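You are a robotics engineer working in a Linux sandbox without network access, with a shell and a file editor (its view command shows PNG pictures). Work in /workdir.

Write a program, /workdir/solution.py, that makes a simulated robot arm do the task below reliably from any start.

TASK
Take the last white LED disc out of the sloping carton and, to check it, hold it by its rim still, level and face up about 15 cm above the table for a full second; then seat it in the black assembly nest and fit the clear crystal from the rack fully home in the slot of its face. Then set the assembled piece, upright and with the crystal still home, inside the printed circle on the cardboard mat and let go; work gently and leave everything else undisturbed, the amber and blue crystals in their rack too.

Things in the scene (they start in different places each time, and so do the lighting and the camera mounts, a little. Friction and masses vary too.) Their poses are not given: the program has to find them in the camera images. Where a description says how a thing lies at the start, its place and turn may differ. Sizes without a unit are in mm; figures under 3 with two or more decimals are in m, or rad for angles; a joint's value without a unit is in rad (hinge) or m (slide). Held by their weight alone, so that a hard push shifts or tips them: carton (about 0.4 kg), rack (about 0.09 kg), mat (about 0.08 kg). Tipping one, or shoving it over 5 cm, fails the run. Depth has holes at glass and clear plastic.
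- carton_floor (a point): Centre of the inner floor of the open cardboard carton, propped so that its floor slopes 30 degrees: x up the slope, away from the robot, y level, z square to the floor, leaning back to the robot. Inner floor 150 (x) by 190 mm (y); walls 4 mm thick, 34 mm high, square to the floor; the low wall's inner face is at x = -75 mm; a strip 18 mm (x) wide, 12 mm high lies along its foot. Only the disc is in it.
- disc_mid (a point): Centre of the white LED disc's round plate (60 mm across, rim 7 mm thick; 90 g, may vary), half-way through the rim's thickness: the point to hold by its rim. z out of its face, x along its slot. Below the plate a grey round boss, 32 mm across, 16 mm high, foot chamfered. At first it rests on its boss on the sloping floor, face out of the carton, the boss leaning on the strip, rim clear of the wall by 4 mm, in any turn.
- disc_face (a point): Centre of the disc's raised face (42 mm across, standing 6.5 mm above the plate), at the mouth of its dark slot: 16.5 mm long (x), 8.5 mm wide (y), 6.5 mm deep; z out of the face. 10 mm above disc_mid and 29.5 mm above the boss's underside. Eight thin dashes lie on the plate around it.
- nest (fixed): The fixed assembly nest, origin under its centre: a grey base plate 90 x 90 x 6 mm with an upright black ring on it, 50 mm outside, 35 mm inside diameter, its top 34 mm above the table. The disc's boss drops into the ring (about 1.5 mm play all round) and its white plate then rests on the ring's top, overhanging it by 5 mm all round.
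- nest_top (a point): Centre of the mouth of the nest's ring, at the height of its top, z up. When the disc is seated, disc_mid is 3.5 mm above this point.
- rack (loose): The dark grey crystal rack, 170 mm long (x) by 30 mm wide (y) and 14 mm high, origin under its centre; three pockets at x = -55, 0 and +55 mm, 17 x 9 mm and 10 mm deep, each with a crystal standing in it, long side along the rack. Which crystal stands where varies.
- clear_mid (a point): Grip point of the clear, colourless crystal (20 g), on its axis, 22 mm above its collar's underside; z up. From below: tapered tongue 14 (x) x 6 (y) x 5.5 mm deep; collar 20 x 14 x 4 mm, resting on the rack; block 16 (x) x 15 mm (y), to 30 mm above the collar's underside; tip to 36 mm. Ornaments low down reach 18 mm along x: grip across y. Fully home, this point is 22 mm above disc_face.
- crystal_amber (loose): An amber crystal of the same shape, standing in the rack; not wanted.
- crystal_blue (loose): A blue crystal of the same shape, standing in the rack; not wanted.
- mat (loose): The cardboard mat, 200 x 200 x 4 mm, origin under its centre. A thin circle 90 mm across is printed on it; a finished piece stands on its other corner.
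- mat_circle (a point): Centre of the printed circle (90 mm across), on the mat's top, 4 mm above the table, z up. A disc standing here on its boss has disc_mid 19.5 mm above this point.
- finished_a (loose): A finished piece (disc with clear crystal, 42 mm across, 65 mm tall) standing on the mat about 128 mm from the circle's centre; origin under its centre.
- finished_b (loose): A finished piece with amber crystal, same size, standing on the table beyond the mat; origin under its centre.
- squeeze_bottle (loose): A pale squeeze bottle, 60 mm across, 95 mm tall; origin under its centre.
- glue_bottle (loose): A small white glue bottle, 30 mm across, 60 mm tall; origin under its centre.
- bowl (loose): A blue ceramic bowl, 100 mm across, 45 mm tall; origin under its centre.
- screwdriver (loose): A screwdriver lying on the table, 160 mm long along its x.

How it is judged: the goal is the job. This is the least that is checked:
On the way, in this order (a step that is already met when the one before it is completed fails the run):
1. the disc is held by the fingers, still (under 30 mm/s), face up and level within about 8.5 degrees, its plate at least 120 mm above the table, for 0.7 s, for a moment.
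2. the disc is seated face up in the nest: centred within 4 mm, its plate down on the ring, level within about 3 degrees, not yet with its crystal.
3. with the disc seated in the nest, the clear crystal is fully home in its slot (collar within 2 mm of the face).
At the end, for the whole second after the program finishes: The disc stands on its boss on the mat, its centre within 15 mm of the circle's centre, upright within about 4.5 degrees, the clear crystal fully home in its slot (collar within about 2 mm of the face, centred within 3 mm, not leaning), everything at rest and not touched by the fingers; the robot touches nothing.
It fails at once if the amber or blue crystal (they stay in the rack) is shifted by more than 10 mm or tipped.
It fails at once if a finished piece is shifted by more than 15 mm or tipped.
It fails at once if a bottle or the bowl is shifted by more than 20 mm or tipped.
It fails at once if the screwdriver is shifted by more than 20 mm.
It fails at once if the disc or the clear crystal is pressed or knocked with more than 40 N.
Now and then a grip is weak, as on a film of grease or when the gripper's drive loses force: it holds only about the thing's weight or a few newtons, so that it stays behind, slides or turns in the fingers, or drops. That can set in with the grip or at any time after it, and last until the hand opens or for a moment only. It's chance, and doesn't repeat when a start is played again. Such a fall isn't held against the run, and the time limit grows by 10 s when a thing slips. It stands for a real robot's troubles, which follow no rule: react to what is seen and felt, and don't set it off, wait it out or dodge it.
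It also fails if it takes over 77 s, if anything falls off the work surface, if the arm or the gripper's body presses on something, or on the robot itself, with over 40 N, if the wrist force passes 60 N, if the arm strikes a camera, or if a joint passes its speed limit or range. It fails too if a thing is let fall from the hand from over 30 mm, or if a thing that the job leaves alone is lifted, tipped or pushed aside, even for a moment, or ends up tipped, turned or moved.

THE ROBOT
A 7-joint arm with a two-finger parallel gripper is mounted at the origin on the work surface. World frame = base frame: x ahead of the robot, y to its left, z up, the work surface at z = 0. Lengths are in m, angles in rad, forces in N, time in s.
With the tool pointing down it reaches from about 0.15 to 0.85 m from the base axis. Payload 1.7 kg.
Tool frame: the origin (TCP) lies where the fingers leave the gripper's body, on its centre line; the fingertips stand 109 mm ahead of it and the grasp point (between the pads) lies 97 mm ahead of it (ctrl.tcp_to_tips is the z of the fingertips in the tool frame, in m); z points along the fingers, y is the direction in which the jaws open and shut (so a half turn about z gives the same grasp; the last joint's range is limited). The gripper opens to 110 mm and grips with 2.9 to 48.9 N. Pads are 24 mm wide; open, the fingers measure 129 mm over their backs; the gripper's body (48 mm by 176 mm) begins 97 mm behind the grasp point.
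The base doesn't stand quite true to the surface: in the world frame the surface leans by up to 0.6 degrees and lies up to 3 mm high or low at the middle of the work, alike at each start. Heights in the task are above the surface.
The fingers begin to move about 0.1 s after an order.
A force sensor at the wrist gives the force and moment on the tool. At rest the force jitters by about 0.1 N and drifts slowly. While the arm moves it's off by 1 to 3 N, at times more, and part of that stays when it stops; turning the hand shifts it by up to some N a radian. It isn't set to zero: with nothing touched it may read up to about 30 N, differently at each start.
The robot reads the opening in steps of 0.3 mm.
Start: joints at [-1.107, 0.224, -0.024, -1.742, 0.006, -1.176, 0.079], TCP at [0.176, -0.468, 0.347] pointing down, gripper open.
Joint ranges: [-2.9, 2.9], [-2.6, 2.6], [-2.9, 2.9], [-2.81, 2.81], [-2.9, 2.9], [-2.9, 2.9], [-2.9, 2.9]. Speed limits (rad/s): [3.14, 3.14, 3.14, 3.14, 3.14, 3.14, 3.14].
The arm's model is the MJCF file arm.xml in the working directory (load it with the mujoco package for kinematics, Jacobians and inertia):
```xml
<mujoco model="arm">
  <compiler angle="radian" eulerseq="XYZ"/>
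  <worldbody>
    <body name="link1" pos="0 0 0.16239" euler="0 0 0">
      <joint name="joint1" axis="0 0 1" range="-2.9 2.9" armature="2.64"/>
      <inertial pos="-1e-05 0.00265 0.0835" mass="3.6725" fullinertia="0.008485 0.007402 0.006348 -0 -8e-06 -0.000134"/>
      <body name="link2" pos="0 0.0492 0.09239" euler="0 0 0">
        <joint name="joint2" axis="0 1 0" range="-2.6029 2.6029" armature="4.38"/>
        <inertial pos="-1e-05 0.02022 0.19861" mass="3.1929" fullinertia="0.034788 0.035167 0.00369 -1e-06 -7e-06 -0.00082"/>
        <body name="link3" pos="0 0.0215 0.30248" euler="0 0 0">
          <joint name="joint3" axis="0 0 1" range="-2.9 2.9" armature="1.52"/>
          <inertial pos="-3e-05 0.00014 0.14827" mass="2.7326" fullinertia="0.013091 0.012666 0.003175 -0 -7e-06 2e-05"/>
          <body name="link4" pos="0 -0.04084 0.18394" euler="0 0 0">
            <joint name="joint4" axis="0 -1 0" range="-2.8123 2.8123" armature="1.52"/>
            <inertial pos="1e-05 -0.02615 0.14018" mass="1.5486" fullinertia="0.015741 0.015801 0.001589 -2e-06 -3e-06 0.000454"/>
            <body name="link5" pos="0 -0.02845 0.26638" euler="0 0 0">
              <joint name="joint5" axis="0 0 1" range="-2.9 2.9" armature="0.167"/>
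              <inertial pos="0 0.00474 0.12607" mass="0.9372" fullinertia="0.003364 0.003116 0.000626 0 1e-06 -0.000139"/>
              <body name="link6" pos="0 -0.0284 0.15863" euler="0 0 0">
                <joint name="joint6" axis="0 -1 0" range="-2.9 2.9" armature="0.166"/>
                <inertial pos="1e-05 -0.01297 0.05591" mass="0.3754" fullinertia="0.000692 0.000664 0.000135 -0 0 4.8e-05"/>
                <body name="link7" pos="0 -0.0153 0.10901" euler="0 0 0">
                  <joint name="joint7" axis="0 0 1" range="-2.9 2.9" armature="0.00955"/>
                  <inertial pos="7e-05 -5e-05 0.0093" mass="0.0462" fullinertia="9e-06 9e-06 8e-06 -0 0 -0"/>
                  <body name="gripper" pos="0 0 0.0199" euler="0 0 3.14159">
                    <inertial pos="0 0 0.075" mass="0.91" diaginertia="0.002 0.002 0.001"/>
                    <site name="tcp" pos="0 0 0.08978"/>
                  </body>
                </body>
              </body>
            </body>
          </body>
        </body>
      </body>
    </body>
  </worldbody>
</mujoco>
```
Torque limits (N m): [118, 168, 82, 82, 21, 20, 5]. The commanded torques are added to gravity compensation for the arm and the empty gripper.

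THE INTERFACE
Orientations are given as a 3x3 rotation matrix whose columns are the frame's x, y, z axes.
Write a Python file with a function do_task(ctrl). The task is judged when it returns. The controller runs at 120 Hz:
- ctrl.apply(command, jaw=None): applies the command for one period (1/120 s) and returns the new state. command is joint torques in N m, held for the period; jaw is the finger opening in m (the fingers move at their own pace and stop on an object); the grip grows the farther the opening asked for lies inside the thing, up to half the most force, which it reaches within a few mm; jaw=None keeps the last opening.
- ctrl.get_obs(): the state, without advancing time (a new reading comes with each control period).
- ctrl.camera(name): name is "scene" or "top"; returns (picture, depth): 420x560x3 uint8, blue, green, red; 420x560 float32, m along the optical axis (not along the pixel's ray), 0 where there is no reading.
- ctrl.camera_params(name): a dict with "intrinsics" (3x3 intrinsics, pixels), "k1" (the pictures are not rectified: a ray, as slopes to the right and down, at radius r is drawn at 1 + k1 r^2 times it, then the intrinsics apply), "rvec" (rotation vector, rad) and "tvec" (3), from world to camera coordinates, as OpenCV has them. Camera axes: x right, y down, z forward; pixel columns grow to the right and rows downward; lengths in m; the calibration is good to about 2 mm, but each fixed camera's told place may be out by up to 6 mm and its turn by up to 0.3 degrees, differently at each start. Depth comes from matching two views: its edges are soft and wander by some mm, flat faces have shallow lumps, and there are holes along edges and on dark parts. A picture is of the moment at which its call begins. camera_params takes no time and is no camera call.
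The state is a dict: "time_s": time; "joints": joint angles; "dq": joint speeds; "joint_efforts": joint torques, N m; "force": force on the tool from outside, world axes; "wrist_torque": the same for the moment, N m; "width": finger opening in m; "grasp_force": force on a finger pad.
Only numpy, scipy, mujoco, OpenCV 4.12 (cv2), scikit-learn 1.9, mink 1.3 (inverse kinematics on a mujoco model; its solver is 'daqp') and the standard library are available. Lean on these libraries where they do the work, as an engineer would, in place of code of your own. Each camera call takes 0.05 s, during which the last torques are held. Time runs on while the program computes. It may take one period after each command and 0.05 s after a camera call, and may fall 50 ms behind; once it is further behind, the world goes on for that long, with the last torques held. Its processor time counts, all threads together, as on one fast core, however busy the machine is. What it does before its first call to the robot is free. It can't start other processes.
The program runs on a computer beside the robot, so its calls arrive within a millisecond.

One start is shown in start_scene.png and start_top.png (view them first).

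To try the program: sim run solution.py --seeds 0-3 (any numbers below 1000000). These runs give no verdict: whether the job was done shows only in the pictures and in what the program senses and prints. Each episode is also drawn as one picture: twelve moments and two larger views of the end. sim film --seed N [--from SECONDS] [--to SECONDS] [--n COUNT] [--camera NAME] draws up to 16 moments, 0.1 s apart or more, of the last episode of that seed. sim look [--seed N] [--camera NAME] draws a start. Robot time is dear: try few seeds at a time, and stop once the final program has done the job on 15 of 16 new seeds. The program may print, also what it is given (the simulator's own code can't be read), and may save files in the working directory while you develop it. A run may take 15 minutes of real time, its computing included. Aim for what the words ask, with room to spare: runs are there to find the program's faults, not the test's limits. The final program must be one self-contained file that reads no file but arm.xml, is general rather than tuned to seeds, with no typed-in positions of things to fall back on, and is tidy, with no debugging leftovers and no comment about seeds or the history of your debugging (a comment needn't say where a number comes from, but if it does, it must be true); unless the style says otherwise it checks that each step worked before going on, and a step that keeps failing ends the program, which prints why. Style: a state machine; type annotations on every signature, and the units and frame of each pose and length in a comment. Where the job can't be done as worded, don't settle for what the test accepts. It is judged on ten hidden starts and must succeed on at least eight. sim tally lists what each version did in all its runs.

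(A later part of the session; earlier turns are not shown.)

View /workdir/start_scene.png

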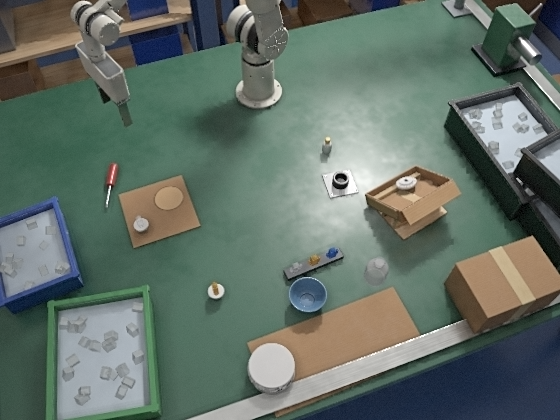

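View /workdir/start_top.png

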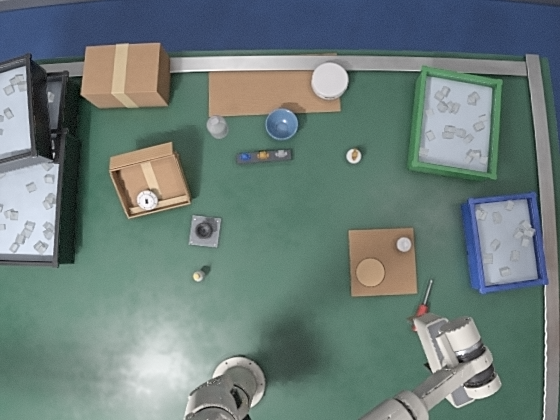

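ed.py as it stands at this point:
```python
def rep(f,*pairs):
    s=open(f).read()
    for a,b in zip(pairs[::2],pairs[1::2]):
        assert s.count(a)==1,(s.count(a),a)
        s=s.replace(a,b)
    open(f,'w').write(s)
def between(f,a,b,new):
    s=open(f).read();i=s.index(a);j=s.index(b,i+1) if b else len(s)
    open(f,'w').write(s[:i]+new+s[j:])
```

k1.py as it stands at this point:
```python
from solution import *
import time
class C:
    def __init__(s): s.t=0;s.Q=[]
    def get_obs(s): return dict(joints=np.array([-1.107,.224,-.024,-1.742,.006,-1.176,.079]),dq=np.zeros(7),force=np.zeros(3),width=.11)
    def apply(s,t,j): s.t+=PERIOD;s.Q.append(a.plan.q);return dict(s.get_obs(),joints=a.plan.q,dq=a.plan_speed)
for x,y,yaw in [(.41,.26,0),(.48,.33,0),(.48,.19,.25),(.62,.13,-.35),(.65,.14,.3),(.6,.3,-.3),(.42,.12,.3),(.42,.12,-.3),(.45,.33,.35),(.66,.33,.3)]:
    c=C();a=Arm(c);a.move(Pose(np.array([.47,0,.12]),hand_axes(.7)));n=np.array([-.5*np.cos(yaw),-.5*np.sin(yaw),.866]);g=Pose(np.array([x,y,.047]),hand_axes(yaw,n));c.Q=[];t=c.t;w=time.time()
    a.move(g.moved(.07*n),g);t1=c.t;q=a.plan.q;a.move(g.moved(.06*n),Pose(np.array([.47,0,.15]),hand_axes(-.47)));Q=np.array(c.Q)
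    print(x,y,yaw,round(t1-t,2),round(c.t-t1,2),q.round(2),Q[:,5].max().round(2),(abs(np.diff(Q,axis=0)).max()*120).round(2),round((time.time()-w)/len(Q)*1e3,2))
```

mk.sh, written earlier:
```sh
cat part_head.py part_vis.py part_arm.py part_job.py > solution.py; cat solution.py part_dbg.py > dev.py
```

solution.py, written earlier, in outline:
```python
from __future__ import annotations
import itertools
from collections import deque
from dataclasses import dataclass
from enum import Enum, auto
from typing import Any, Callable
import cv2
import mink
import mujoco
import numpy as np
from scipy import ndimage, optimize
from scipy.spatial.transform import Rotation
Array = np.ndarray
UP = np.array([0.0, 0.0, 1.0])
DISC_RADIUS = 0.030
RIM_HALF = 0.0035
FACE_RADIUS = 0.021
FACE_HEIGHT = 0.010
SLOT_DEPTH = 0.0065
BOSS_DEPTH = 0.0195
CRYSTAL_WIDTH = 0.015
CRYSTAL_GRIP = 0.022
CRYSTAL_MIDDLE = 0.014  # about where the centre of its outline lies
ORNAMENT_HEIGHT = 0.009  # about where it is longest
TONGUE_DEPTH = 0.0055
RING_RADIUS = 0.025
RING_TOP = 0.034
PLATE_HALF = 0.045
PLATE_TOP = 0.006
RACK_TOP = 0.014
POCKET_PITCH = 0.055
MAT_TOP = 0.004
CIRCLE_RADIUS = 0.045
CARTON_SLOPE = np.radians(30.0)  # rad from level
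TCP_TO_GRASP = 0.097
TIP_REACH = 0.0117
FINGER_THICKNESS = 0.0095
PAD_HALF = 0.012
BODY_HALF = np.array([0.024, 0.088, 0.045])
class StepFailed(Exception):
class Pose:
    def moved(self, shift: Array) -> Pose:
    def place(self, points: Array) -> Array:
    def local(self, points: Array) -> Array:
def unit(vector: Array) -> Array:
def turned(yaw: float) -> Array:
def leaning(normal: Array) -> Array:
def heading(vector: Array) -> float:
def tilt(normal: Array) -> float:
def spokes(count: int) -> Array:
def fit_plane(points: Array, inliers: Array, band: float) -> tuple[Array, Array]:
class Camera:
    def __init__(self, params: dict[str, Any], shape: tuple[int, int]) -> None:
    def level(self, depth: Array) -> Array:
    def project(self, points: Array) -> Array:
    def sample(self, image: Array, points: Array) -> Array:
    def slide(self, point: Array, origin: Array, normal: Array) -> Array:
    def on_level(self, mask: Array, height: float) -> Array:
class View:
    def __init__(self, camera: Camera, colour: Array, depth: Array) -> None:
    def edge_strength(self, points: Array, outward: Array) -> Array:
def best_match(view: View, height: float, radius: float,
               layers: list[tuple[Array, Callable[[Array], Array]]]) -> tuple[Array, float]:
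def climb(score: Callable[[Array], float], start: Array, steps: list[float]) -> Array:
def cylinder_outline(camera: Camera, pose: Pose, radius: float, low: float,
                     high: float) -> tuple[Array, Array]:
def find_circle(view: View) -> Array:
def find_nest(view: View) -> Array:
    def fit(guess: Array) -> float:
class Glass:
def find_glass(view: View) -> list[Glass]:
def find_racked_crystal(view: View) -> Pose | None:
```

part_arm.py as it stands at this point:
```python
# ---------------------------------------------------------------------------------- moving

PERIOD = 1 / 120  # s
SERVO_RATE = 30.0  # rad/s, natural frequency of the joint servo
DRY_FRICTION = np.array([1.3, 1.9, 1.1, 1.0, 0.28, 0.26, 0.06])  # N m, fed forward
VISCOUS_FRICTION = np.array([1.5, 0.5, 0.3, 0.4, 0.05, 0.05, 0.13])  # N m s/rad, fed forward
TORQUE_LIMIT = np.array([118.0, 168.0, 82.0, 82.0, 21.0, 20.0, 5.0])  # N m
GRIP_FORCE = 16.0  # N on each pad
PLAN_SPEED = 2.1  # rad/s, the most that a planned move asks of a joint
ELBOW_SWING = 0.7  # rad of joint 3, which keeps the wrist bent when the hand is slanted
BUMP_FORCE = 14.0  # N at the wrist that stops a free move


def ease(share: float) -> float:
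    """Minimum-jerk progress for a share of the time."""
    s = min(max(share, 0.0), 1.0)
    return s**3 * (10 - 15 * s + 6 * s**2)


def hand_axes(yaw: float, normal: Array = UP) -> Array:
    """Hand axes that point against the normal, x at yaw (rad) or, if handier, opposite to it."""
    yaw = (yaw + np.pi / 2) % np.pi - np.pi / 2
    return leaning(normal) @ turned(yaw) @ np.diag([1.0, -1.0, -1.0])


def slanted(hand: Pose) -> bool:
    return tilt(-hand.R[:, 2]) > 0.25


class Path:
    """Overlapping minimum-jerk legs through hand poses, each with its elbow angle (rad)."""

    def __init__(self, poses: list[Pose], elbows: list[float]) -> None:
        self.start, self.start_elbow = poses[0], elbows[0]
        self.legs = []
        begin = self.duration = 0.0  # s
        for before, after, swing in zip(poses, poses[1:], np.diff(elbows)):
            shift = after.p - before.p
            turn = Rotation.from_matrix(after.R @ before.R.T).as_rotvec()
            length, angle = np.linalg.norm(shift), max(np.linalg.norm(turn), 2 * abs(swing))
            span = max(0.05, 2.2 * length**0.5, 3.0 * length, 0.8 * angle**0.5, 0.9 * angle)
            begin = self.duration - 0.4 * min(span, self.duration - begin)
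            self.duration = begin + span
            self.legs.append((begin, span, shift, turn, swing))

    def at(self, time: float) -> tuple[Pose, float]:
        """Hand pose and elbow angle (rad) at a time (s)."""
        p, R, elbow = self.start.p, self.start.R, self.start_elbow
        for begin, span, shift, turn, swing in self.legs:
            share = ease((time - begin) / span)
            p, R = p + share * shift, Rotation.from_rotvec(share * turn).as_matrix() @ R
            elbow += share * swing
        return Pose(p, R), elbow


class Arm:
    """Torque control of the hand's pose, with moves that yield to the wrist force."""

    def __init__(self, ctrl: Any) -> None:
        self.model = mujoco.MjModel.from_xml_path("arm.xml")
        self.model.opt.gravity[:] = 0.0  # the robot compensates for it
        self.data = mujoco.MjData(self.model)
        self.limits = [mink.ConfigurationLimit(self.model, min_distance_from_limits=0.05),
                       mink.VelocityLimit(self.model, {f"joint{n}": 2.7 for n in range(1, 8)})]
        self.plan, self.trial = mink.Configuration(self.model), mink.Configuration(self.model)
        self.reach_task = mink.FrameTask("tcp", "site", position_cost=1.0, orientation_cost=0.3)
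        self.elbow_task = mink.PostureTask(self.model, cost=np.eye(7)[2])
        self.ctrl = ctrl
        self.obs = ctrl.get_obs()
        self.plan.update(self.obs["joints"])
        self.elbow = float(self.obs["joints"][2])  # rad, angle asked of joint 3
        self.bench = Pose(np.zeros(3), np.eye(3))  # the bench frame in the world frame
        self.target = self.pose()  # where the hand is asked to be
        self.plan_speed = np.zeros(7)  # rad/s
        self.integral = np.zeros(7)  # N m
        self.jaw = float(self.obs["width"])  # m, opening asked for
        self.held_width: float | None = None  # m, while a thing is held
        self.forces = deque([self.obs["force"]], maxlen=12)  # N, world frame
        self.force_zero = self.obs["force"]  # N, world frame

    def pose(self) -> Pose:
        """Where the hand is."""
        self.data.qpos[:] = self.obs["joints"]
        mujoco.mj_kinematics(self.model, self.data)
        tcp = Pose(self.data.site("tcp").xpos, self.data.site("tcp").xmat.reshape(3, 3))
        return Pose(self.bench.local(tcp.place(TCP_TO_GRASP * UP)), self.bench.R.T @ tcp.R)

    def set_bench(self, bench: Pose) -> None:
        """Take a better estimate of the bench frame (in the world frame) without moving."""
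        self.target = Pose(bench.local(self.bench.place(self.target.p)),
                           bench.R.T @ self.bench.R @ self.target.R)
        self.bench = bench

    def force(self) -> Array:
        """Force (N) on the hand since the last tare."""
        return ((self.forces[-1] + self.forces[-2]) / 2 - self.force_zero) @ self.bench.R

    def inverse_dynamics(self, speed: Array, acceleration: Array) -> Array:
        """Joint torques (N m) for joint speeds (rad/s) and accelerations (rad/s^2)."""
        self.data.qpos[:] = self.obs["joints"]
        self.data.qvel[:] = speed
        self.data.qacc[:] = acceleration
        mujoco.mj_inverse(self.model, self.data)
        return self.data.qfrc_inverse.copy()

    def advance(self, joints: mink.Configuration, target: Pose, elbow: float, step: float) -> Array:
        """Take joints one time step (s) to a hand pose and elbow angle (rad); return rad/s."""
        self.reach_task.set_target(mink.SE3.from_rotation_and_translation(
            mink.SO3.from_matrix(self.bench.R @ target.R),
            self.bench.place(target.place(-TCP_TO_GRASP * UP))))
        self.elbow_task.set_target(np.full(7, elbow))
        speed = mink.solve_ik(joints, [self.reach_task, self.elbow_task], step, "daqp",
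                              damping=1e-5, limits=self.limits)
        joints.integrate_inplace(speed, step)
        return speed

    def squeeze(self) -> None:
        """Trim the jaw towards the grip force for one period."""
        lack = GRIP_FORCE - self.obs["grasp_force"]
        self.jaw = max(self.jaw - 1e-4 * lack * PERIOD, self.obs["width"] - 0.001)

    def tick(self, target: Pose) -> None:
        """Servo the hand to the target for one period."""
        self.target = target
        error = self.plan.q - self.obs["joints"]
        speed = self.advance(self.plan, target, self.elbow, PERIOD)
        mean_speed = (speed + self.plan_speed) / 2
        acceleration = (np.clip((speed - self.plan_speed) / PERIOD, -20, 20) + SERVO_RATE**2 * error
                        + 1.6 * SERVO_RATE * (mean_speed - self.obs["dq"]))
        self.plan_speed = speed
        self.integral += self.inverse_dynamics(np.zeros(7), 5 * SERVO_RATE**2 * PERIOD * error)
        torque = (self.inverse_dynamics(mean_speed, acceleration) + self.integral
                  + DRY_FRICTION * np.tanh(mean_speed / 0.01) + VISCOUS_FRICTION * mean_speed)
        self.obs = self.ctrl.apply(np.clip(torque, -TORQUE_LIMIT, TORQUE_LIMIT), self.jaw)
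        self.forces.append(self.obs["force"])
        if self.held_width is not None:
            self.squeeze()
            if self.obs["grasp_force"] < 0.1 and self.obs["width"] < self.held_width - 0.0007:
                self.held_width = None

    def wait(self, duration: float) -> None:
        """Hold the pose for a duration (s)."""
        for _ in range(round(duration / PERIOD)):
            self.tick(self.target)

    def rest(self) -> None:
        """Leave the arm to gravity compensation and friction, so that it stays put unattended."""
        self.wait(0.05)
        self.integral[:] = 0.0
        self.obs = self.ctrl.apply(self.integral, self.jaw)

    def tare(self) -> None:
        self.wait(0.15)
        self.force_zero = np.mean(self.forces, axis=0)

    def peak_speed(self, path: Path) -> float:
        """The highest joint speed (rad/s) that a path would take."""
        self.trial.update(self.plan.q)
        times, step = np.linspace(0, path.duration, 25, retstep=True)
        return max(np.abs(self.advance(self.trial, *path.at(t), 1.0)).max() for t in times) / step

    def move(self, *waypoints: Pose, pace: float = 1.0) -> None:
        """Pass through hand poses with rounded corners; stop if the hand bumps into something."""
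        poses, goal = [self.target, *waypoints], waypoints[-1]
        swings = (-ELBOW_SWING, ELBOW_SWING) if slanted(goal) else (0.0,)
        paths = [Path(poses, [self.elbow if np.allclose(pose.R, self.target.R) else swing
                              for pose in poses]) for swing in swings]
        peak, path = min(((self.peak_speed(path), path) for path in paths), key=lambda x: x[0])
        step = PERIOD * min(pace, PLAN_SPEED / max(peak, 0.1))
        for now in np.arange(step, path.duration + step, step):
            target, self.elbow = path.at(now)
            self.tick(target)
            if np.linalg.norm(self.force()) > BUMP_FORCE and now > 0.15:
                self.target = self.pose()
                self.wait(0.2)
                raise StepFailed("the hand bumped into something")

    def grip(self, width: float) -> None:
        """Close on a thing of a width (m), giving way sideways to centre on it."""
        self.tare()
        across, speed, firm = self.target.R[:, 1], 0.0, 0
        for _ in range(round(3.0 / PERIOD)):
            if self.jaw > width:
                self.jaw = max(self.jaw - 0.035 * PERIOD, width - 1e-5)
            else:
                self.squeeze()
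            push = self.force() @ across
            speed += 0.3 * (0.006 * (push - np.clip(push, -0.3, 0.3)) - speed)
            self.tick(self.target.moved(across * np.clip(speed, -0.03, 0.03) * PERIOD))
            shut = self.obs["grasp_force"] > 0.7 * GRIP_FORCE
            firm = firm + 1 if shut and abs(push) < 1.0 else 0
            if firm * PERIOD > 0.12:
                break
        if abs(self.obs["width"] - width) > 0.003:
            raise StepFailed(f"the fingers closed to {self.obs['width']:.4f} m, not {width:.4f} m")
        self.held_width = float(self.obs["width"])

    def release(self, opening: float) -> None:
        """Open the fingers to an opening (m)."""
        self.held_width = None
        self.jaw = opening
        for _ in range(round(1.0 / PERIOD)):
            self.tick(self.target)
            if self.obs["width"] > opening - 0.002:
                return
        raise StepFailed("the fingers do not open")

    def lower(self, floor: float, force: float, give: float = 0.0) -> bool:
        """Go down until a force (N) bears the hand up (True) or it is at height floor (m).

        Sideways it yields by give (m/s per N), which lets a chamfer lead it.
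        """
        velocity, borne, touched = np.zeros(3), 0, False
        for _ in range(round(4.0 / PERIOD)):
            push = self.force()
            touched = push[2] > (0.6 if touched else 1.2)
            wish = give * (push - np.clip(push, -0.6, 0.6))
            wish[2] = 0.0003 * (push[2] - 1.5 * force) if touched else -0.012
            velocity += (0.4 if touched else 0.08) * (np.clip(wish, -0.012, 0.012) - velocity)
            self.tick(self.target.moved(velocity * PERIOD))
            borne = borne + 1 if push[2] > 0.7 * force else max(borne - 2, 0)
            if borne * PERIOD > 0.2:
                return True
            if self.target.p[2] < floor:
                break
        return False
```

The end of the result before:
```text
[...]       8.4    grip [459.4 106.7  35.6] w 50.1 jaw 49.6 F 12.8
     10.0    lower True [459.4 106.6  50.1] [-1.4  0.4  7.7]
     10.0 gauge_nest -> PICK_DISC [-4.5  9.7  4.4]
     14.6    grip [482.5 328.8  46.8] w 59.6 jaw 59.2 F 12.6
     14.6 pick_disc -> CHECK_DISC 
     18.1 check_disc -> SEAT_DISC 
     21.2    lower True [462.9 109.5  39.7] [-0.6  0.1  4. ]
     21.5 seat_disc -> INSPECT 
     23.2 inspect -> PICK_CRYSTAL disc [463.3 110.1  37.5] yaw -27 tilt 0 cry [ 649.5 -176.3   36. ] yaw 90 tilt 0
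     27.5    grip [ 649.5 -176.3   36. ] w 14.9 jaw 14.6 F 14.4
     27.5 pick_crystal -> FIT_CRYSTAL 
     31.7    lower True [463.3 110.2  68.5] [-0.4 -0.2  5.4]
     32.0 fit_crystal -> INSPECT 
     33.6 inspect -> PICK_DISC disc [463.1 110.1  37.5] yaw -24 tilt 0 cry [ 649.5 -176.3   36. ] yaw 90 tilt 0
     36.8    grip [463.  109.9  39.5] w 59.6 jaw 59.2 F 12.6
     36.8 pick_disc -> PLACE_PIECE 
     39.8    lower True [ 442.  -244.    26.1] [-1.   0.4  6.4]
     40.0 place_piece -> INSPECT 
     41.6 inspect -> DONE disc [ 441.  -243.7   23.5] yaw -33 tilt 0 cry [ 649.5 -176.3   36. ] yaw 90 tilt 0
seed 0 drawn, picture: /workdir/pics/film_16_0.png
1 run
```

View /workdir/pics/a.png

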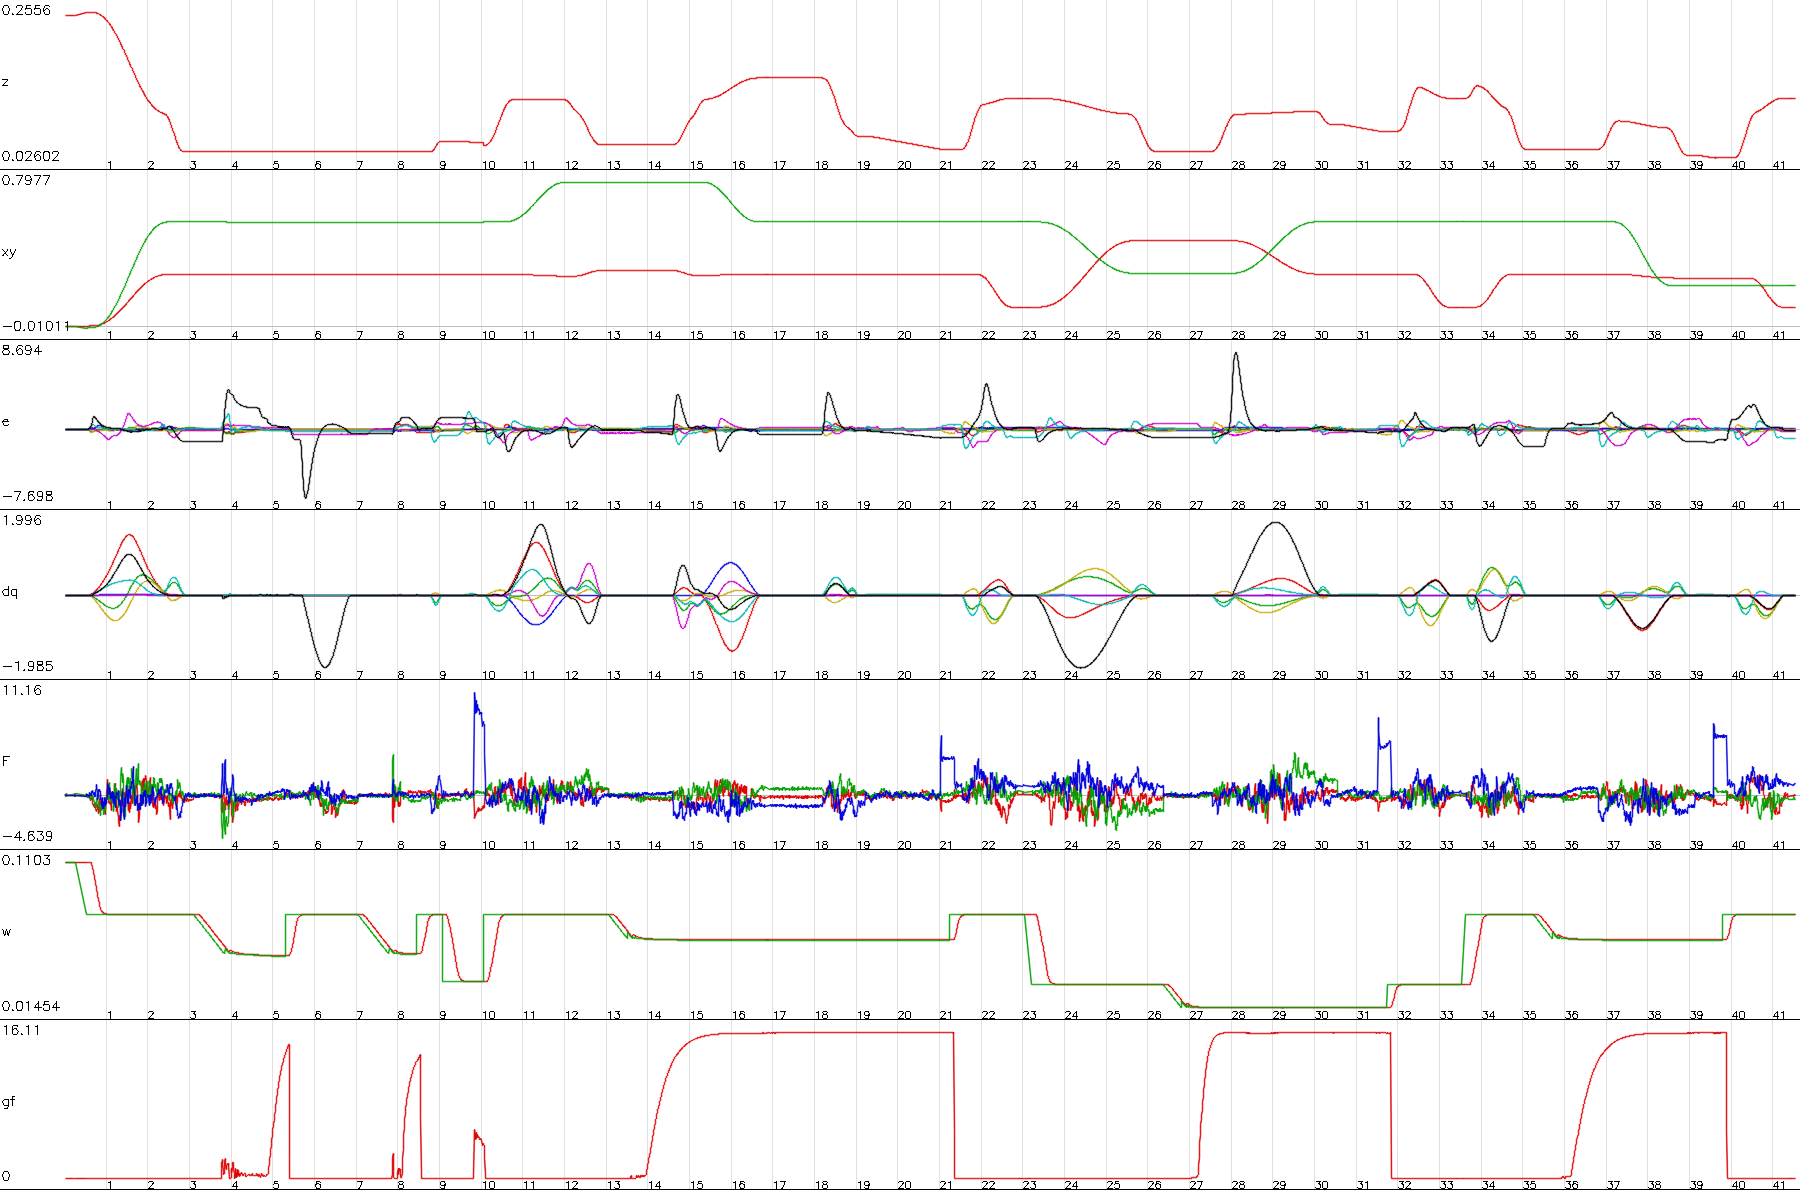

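```bash
cd /workdir; python - <<'E'
from ed import *
f='part_arm.py'
rep(f,'''        for _ in range(round(3.0 / PERIOD)):
            if self.jaw > width:
                self.jaw = max(self.jaw - 0.035 * PERIOD, width - 1e-5)
''','''        closing_time = (self.jaw - width) / CLOSING_SPEED + FINGER_LAG
        for now in np.arange(0.0, closing_time + 2.0, PERIOD):
            if now < closing_time:
                self.jaw = max(self.jaw - CLOSING_SPEED * PERIOD, width - 0.0003)
''','BUMP_FORCE =','CLOSING_SPEED = 0.035  # m/s\nFINGER_LAG = 0.2  # s until the fingers have caught up with an order\nBUMP_FORCE =','SWING = 0.7','SWING = 1.0')
E
sh mk.sh; python k1.py; sim run dev.py --seeds 1-6
```

```text
0.41 0.26 0 2.89 2.44 [ 1.61  0.86 -1.   -2.12  1.21 -0.29 -0.2 ] -0.25 2.15 0.16
0.48 0.33 0 2.15 2.13 [ 1.53  0.98 -1.   -1.88  1.05 -0.41  0.01] -0.37 1.83 0.16
0.48 0.19 0.25 2.15 2.63 [ 1.21  0.8  -1.   -2.11  1.71 -0.5  -1.27] -0.31 2.04 0.16
0.62 0.13 -0.35 2.15 2.13 [ 1.06  1.03 -1.   -1.76  1.07 -0.46 -0.04] -0.43 1.34 0.16
0.65 0.14 0.3 2.15 2.47 [ 0.85  0.99 -1.   -1.74  1.59 -0.73 -1.24] -0.55 2.04 0.15
0.6 0.3 -0.3 2.15 2.13 [ 1.3   1.11 -1.   -1.62  0.8  -0.55  0.44] -0.5 1.54 0.16
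0.42 0.12 0.3 2.67 3.46 [ 1.08  0.68 -1.   -2.3   1.87 -0.55 -1.71] -0.25 1.95 0.15
0.42 0.12 -0.3 4.01 2.28 [-0.27  0.32  1.   -2.66 -1.63 -0.69  2.49] -0.37 2.03 0.15
0.45 0.33 0.35 2.15 2.2 [ 1.49  0.88 -1.   -1.99  1.52 -0.44 -0.85] -0.33 2.05 0.16
0.66 0.33 0.3 2.15 2.13 [ 1.11  1.09 -1.   -1.54  1.37 -0.64 -0.69] -0.55 1.81 0.16
seed 1: ran (40.63 s, 0.52 s of it while the program computed)
  peaks (forces smoothed over 0.04 s; joint_speed as a share of its limit): {'wrist_N': 7.86, 'joint_speed': 0.67}
  printed:
      0.6 survey -> GAUGE_NEST id 4637 nest [463.7  34.8  34. ] circ [ 562. -204.    4.] disc [487.2 193.6  45.2] yaw 7 tilt 30 cry [556.5 -54.8  36. ] yaw 89 tilt 0
      4.2    grip [461.   32.1  35.5] w 50.1 jaw 49.7 F 19.3
      7.0    grip [466.1  26.   35.7] w 50.4 jaw 49.8 F 22.6
      8.6    lower True [467.2  27.   49.5] [-1.5  0.9  6.6]
      8.6 gauge_nest -> PICK_DISC [5.  6.5 3.7]
     12.8    grip [486.4 193.   46.9] w 59.6 jaw 59.2 F 12.6
     12.8 pick_disc -> CHECK_DISC 
     16.9 check_disc -> SEAT_DISC 
     20.0    lower True [463.8  34.3  40.1] [-0.5 -0.1  4.7]
     20.3 seat_disc -> INSPECT 
     22.0 inspect -> PICK_CRYSTAL disc [463.9  34.8  37.5] yaw -25 tilt 0 cry [556.5 -54.7  36. ] yaw 89 tilt 0
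     25.4    grip [556.5 -54.7  36. ] w 14.9 jaw 14.6 F 13.5
     25.4 pick_crystal -> FIT_CRYSTAL 
     29.4    lower True [464.   34.9  69.1] [-0.6  0.6  6.1]
     29.6 fit_crystal -> INSPECT 
     31.3 inspect -> PICK_DISC disc [464.   35.1  37.5] yaw -17 tilt 0 cry [556.5 -54.7  36. ] yaw 89 tilt 0
     34.2    grip [463.9  35.   39.5] w 59.6 jaw 59.2 F 12.6
     34.2 pick_disc -> PLACE_PIECE 
     37.1    lower True [ 562.  -204.    26.2] [-0.7  0.6  5. ]
     37.3 place_piece -> INSPECT 
     39.2 inspect -> DONE disc [ 562.4 -204.6   23.5] yaw -39 tilt 0 cry [556.5 -54.7  36. ] yaw 89 tilt 0
seed 2: ran (41.32 s, 0.48 s of it while the program computed)
  peaks (forces smoothed over 0.04 s; joint_speed as a share of its limit): {'wrist_N': 8.34, 'joint_speed': 0.67}
  printed:
      0.6 survey -> GAUGE_NEST id 4872 nest [487.2 -46.2  34. ] circ [ 424. -240.    4.] disc [621.1 135.4  44.7] yaw -48 tilt 30 cry [ 673.  -134.8   36. ] yaw 80 tilt 0
      4.5    grip [482.5 -51.5  35.6] w 49.5 jaw 49.2 F 12.7
      8.2    grip [481.4 -50.   35.7] w 48.9 jaw 48.6 F 13.1
      9.9    lower True [481.1 -50.4  48.8] [-1.2  0.8  6.6]
      9.9 gauge_nest -> PICK_DISC [-1.7  9.4  3. ]
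     14.0    grip [620.1 135.6  46.5] w 59.6 jaw 59.2 F 12.6
     14.0 pick_disc -> CHECK_DISC 
     18.2 check_disc -> SEAT_DISC 
     21.3    lower True [487.2 -46.1  39.9] [-0.4  0.4  4.1]
     21.6 seat_disc -> INSPECT 
     23.3 inspect -> PICK_CRYSTAL disc [487.6 -45.8  37.5] yaw -45 tilt 0 cry [ 673.  -134.9   36. ] yaw 80 tilt 0
     26.4    grip [ 673.  -134.9   36. ] w 14.9 jaw 14.6 F 13.5
     26.4 pick_crystal -> FIT_CRYSTAL 
     30.5    lower True [487.6 -45.8  69.7] [-0.5  0.4  5.9]
     30.8 fit_crystal -> INSPECT 
     32.5 inspect -> PICK_DISC disc [487.7 -45.8  37.5] yaw -42 tilt 0 cry [ 673.  -134.9   36. ] yaw 80 tilt 0
     35.4    grip [487.6 -45.7  39.5] w 59.6 jaw 59.2 F 12.6
     35.4 pick_disc -> PLACE_PIECE 
     38.1    lower True [ 424.  -240.1   26.2] [-0.8 -0.2  7.1]
     38.3 place_piece -> INSPECT 
     39.9 inspect -> DONE disc [ 423.6 -240.3   23.5] yaw -48 tilt 0 cry [ 673.  -134.9   36. ] yaw 80 tilt 0
seed 3: ran (40.62 s, 0.47 s of it while the program computed)
  peaks (forces smoothed over 0.04 s; joint_speed as a share of its limit): {'wrist_N': 6.77, 'joint_speed': 0.67}
  printed:
      0.6 survey -> GAUGE_NEST id 5132 nest [513.2 -31.4  34. ] circ [ 522. -224.    4.] disc [608.6 126.1  46.8] yaw -23 tilt 30 cry [ 699.6 -119.8   36. ] yaw 88 tilt 0
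      4.1    grip [513.4 -31.1  35.6] w 50.1 jaw 49.7 F 19.7
      6.8    grip [510.1 -27.9  35.7] w 50.1 jaw 49.7 F 21.4
      8.6    lower True [509.9 -28.3  48.9] [-1.2  0.1  6.7]
      8.6 gauge_nest -> PICK_DISC [0.5 9.7 3.2]
     12.7    grip [607.6 125.9  48.6] w 59.6 jaw 59.2 F 12.6
     12.7 pick_disc -> CHECK_DISC 
     16.9 check_disc -> SEAT_DISC 
     19.9    lower True [513.2 -31.5  40.2] [-0.6 -0.3  5.2]
     20.2 seat_disc -> INSPECT 
     22.0 inspect -> PICK_CRYSTAL disc [512.6 -30.4  37.5] yaw -38 tilt 0 cry [ 699.6 -119.8   36. ] yaw 88 tilt 0
     25.3    grip [ 699.5 -119.8   36. ] w 14.9 jaw 14.6 F 13.4
     25.3 pick_crystal -> FIT_CRYSTAL 
     29.4    lower True [512.6 -30.5  70.2] [-0.6  0.2  5.5]
     29.6 fit_crystal -> INSPECT 
     31.4 inspect -> PICK_DISC disc [512.6 -30.3  37.5] yaw -38 tilt 0 cry [ 699.6 -119.8   36. ] yaw 88 tilt 0
     34.4    grip [512.5 -30.6  39.5] w 59.6 jaw 59.2 F 12.6
     34.4 pick_disc -> PLACE_PIECE 
     37.1    lower True [ 522.  -224.    24.8] [-0.2  0.3  4.5]
     37.4 place_piece -> INSPECT 
     39.2 inspect -> DONE disc [ 522.2 -224.1   23.5] yaw -43 tilt 0 cry [ 699.6 -119.8   36. ] yaw 88 tilt 0
seed 4: ran (42.57 s, 0.5 s of it while the program computed)
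  peaks (forces smoothed over 0.04 s; joint_speed as a share of its limit): {'wrist_N': 6.02, 'joint_speed': 0.67}
  printed:
      0.6 survey -> GAUGE_NEST id 5581 nest [558.1   1.2  34. ] circ [ 522. -352.    4.] disc [469.2 182.2  43.9] yaw -26 tilt 30 cry [668.6 -59.6  36. ] yaw 85 tilt 0
      4.2    grip [559.8   3.1  35.6] w 50.4 jaw 49.7 F 22.0
      7.0    grip [561.3   0.7  35.7] w 50.1 jaw 49.7 F 19.6
      8.6    lower True [562.1   1.4  49.2] [-1.3  0.3  6.2]
      8.6 gauge_nest -> PICK_DISC [ 3.3 10.8  3.5]
     13.5    grip [468.3 182.1  45.6] w 59.6 jaw 59.2 F 12.6
     13.5 pick_disc -> CHECK_DISC 
     17.9 check_disc -> SEAT_DISC 
     21.2    lower True [558.1   1.2  38.2] [-0.7  0.1  5.2]
     21.4 seat_disc -> INSPECT 
     23.4 inspect -> PICK_CRYSTAL disc [558.    1.5  37.5] yaw -43 tilt 0 cry [668.6 -59.6  36. ] yaw 85 tilt 0
     26.6    grip [668.5 -59.6  36. ] w 14.9 jaw 14.6 F 13.5
     26.6 pick_crystal -> FIT_CRYSTAL 
     30.8    lower True [558.    1.5  69.3] [-0.5  0.5  4.9]
     31.0 fit_crystal -> INSPECT 
     32.9 inspect -> PICK_DISC disc [558.    1.5  37.5] yaw -42 tilt 0 cry [668.6 -59.6  36. ] yaw 85 tilt 0
     36.0    grip [557.9   1.6  39.5] w 59.6 jaw 59.2 F 12.6
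     36.0 pick_disc -> PLACE_PIECE 
     39.1    lower True [ 522.  -352.    25.6] [-0.7  1.6  4.3]
     39.3 place_piece -> INSPECT 
     41.1 inspect -> DONE disc [ 520.7 -349.8   23.5] yaw 0 tilt 0 cry [668.6 -59.6  36. ] yaw 85 tilt 0
seed 5: ran (39.43 s, 0.38 s of it while the program computed)
  peaks (forces smoothed over 0.04 s; joint_speed as a share of its limit): {'wrist_N': 6.63, 'joint_speed': 0.66}
  printed:
      0.5 survey -> GAUGE_NEST id 5124 nest [512.4 -69.2  34. ] circ [ 432. -278.    4.] disc [603.3 270.3  44.5] yaw -37 tilt 30 cry [ 702.4 -101.    36. ] yaw -82 tilt 0
      3.9    grip [513.3 -68.9  35.6] w 50.1 jaw 49.7 F 20.2
      7.2    grip [513.3 -67.3  35.7] w 49.5 jaw 49.2 F 12.6
      8.9    lower True [513.1 -67.5  48.6] [-0.6 -0.6  6.9]
      8.9 gauge_nest -> PICK_DISC [ 2.2 10.4  2.9]
     13.1    grip [602.3 270.4  46.3] w 59.6 jaw 59.2 F 12.6
     13.1 pick_disc -> CHECK_DISC 
     17.2 check_disc -> SEAT_DISC 
     20.5    lower True [512.6 -69.2  38.4] [-0.5  0.1  4. ]
     20.7 seat_disc -> INSPECT 
     22.5 inspect -> PICK_CRYSTAL disc [513.3 -69.   37.5] yaw -46 tilt 0 cry [ 702.4 -100.9   36. ] yaw -82 tilt 0
     25.4    grip [ 702.4 -100.9   36. ] w 14.9 jaw 14.6 F 13.5
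     25.4 pick_crystal -> FIT_CRYSTAL 
     28.4    lower True [513.3 -69.   69.6] [-0.4  0.3  4.6]
     28.6 fit_crystal -> INSPECT 
     30.4 inspect -> PICK_DISC disc [513.3 -69.   37.5] yaw -39 tilt 0 cry [ 702.4 -100.9   36. ] yaw -82 tilt 0
     33.4    grip [513.3 -69.   39.5] w 59.6 jaw 59.2 F 12.6
     33.4 pick_disc -> PLACE_PIECE 
     36.2    lower True [ 432.  -278.    25.2] [-0.3  1.   5. ]
     36.4 place_piece -> INSPECT 
     38.0 inspect -> DONE disc [ 431.2 -276.2   23.5] yaw -46 tilt 0 cry [ 702.4 -100.9   36. ] yaw -82 tilt 0
seed 6: ran (39.73 s, 0.38 s of it while the program computed)
  peaks (forces smoothed over 0.04 s; joint_speed as a share of its limit): {'wrist_N': 8.71, 'joint_speed': 0.67}
  printed:
      0.5 survey -> GAUGE_NEST id 4844 nest [ 484.4 -136.3   34. ] circ [ 456. -322.    4.] disc [565.2 162.9  44.4] yaw -24 tilt 30 cry [ 592.5 -116.5   36. ] yaw 90 tilt 0
      4.6    grip [ 484.6 -135.7   35.5] w 48.9 jaw 48.6 F 13.1
      7.9    grip [ 485.6 -137.4   35.8] w 49.5 jaw 49.2 F 12.6
      9.7    lower True [ 486.2 -136.9   48. ] [-0.4  0.1  7.1]
      9.7 gauge_nest -> PICK_DISC [3.8 6.8 2.3]
     13.9    grip [564.3 162.9  46.2] w 59.6 jaw 59.2 F 12.6
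     13.9 pick_disc -> CHECK_DISC 
     18.1 check_disc -> SEAT_DISC 
     21.2    lower True [ 483.9 -136.2   39.2] [-0.7  0.3  5.9]
     21.5 seat_disc -> INSPECT 
     23.2 inspect -> PICK_CRYSTAL disc [ 485.5 -136.9   37.5] yaw -31 tilt 0 cry [ 592.5 -116.4   36. ] yaw 90 tilt 0
     25.9    grip [ 592.4 -116.5   36. ] w 14.9 jaw 14.6 F 13.5
     25.9 pick_crystal -> FIT_CRYSTAL 
     28.8    lower True [ 485.5 -136.9   69.5] [-0.3  0.   5.6]
     29.1 fit_crystal -> INSPECT 
     30.8 inspect -> PICK_DISC disc [ 485.5 -136.9   37.5] yaw -31 tilt 0 cry [ 592.5 -116.4   36. ] yaw 90 tilt 0
     33.8    grip [ 485.4 -136.9   39.5] w 59.6 jaw 59.2 F 12.6
     33.8 pick_disc -> PLACE_PIECE 
     36.4    lower True [ 456.  -322.1   25.1] [-1.   0.7  4.7]
     36.7 place_piece -> INSPECT 
     38.3 inspect -> DONE disc [ 456.6 -322.2   23.5] yaw -27 tilt 0 cry [ 592.5 -116.4   36. ] yaw 90 tilt 0
seed 1 drawn, picture: /workdir/pics/film_22_1.png
seed 2 drawn, picture: /workdir/pics/film_22_2.png
seed 3 drawn, picture: /workdir/pics/film_22_3.png
seed 4 drawn, picture: /workdir/pics/film_22_4.png
seed 5 drawn, picture: /workdir/pics/film_22_5.png
seed 6 drawn, picture: /workdir/pics/film_22_6.png
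6 run
```

View /workdir/pics/film_22_1.png

```bash
cd /workdir; cat > v4.py <<'E'
import pickle,glob,sys,os
from solution import *
def load(f):
    L,V,S,P=pickle.load(open(f,'rb'));out=[];C={n:Camera(P[n],(420,560)) for n in P}
    for t,n,p,R,hp,hR,i in V:
        C[n].pose=Pose(p,R);out.append((t,n,View(C[n],S[i][1],S[i][2]),Pose(hp,hR)))
    return out,{n:View(C[n],S[i][1],S[i][2]) for i,n in enumerate(('top','scene'))}
def crop(v,p,h=25,z=5):
    u=v.camera.project(p);a=cv2.getRectSubPix(v.colour.clip(0,255).astype(np.uint8),(2*h,2*h),tuple(map(float,u)))
    return cv2.resize(a,None,fx=z,fy=z,interpolation=cv2.INTER_CUBIC)
if __name__=='__main__':
  rows=[]
  for f in sorted(glob.glob('data/r*.pkl')):
    V,F=load(f);n=find_nest(F['top']);c=find_circle(F['top'])
    rows.append(np.hstack([crop(V[0][2],V[0][3].p)]+[crop(V[i][2],n) for i in(1,2,3,4)]+[crop(V[i][2],c+.03*UP) for i in (5,6)]))
  cv2.imwrite('pics/a.png',np.vstack(rows))
E
python v4.py
```

View /workdir/pics/a.png

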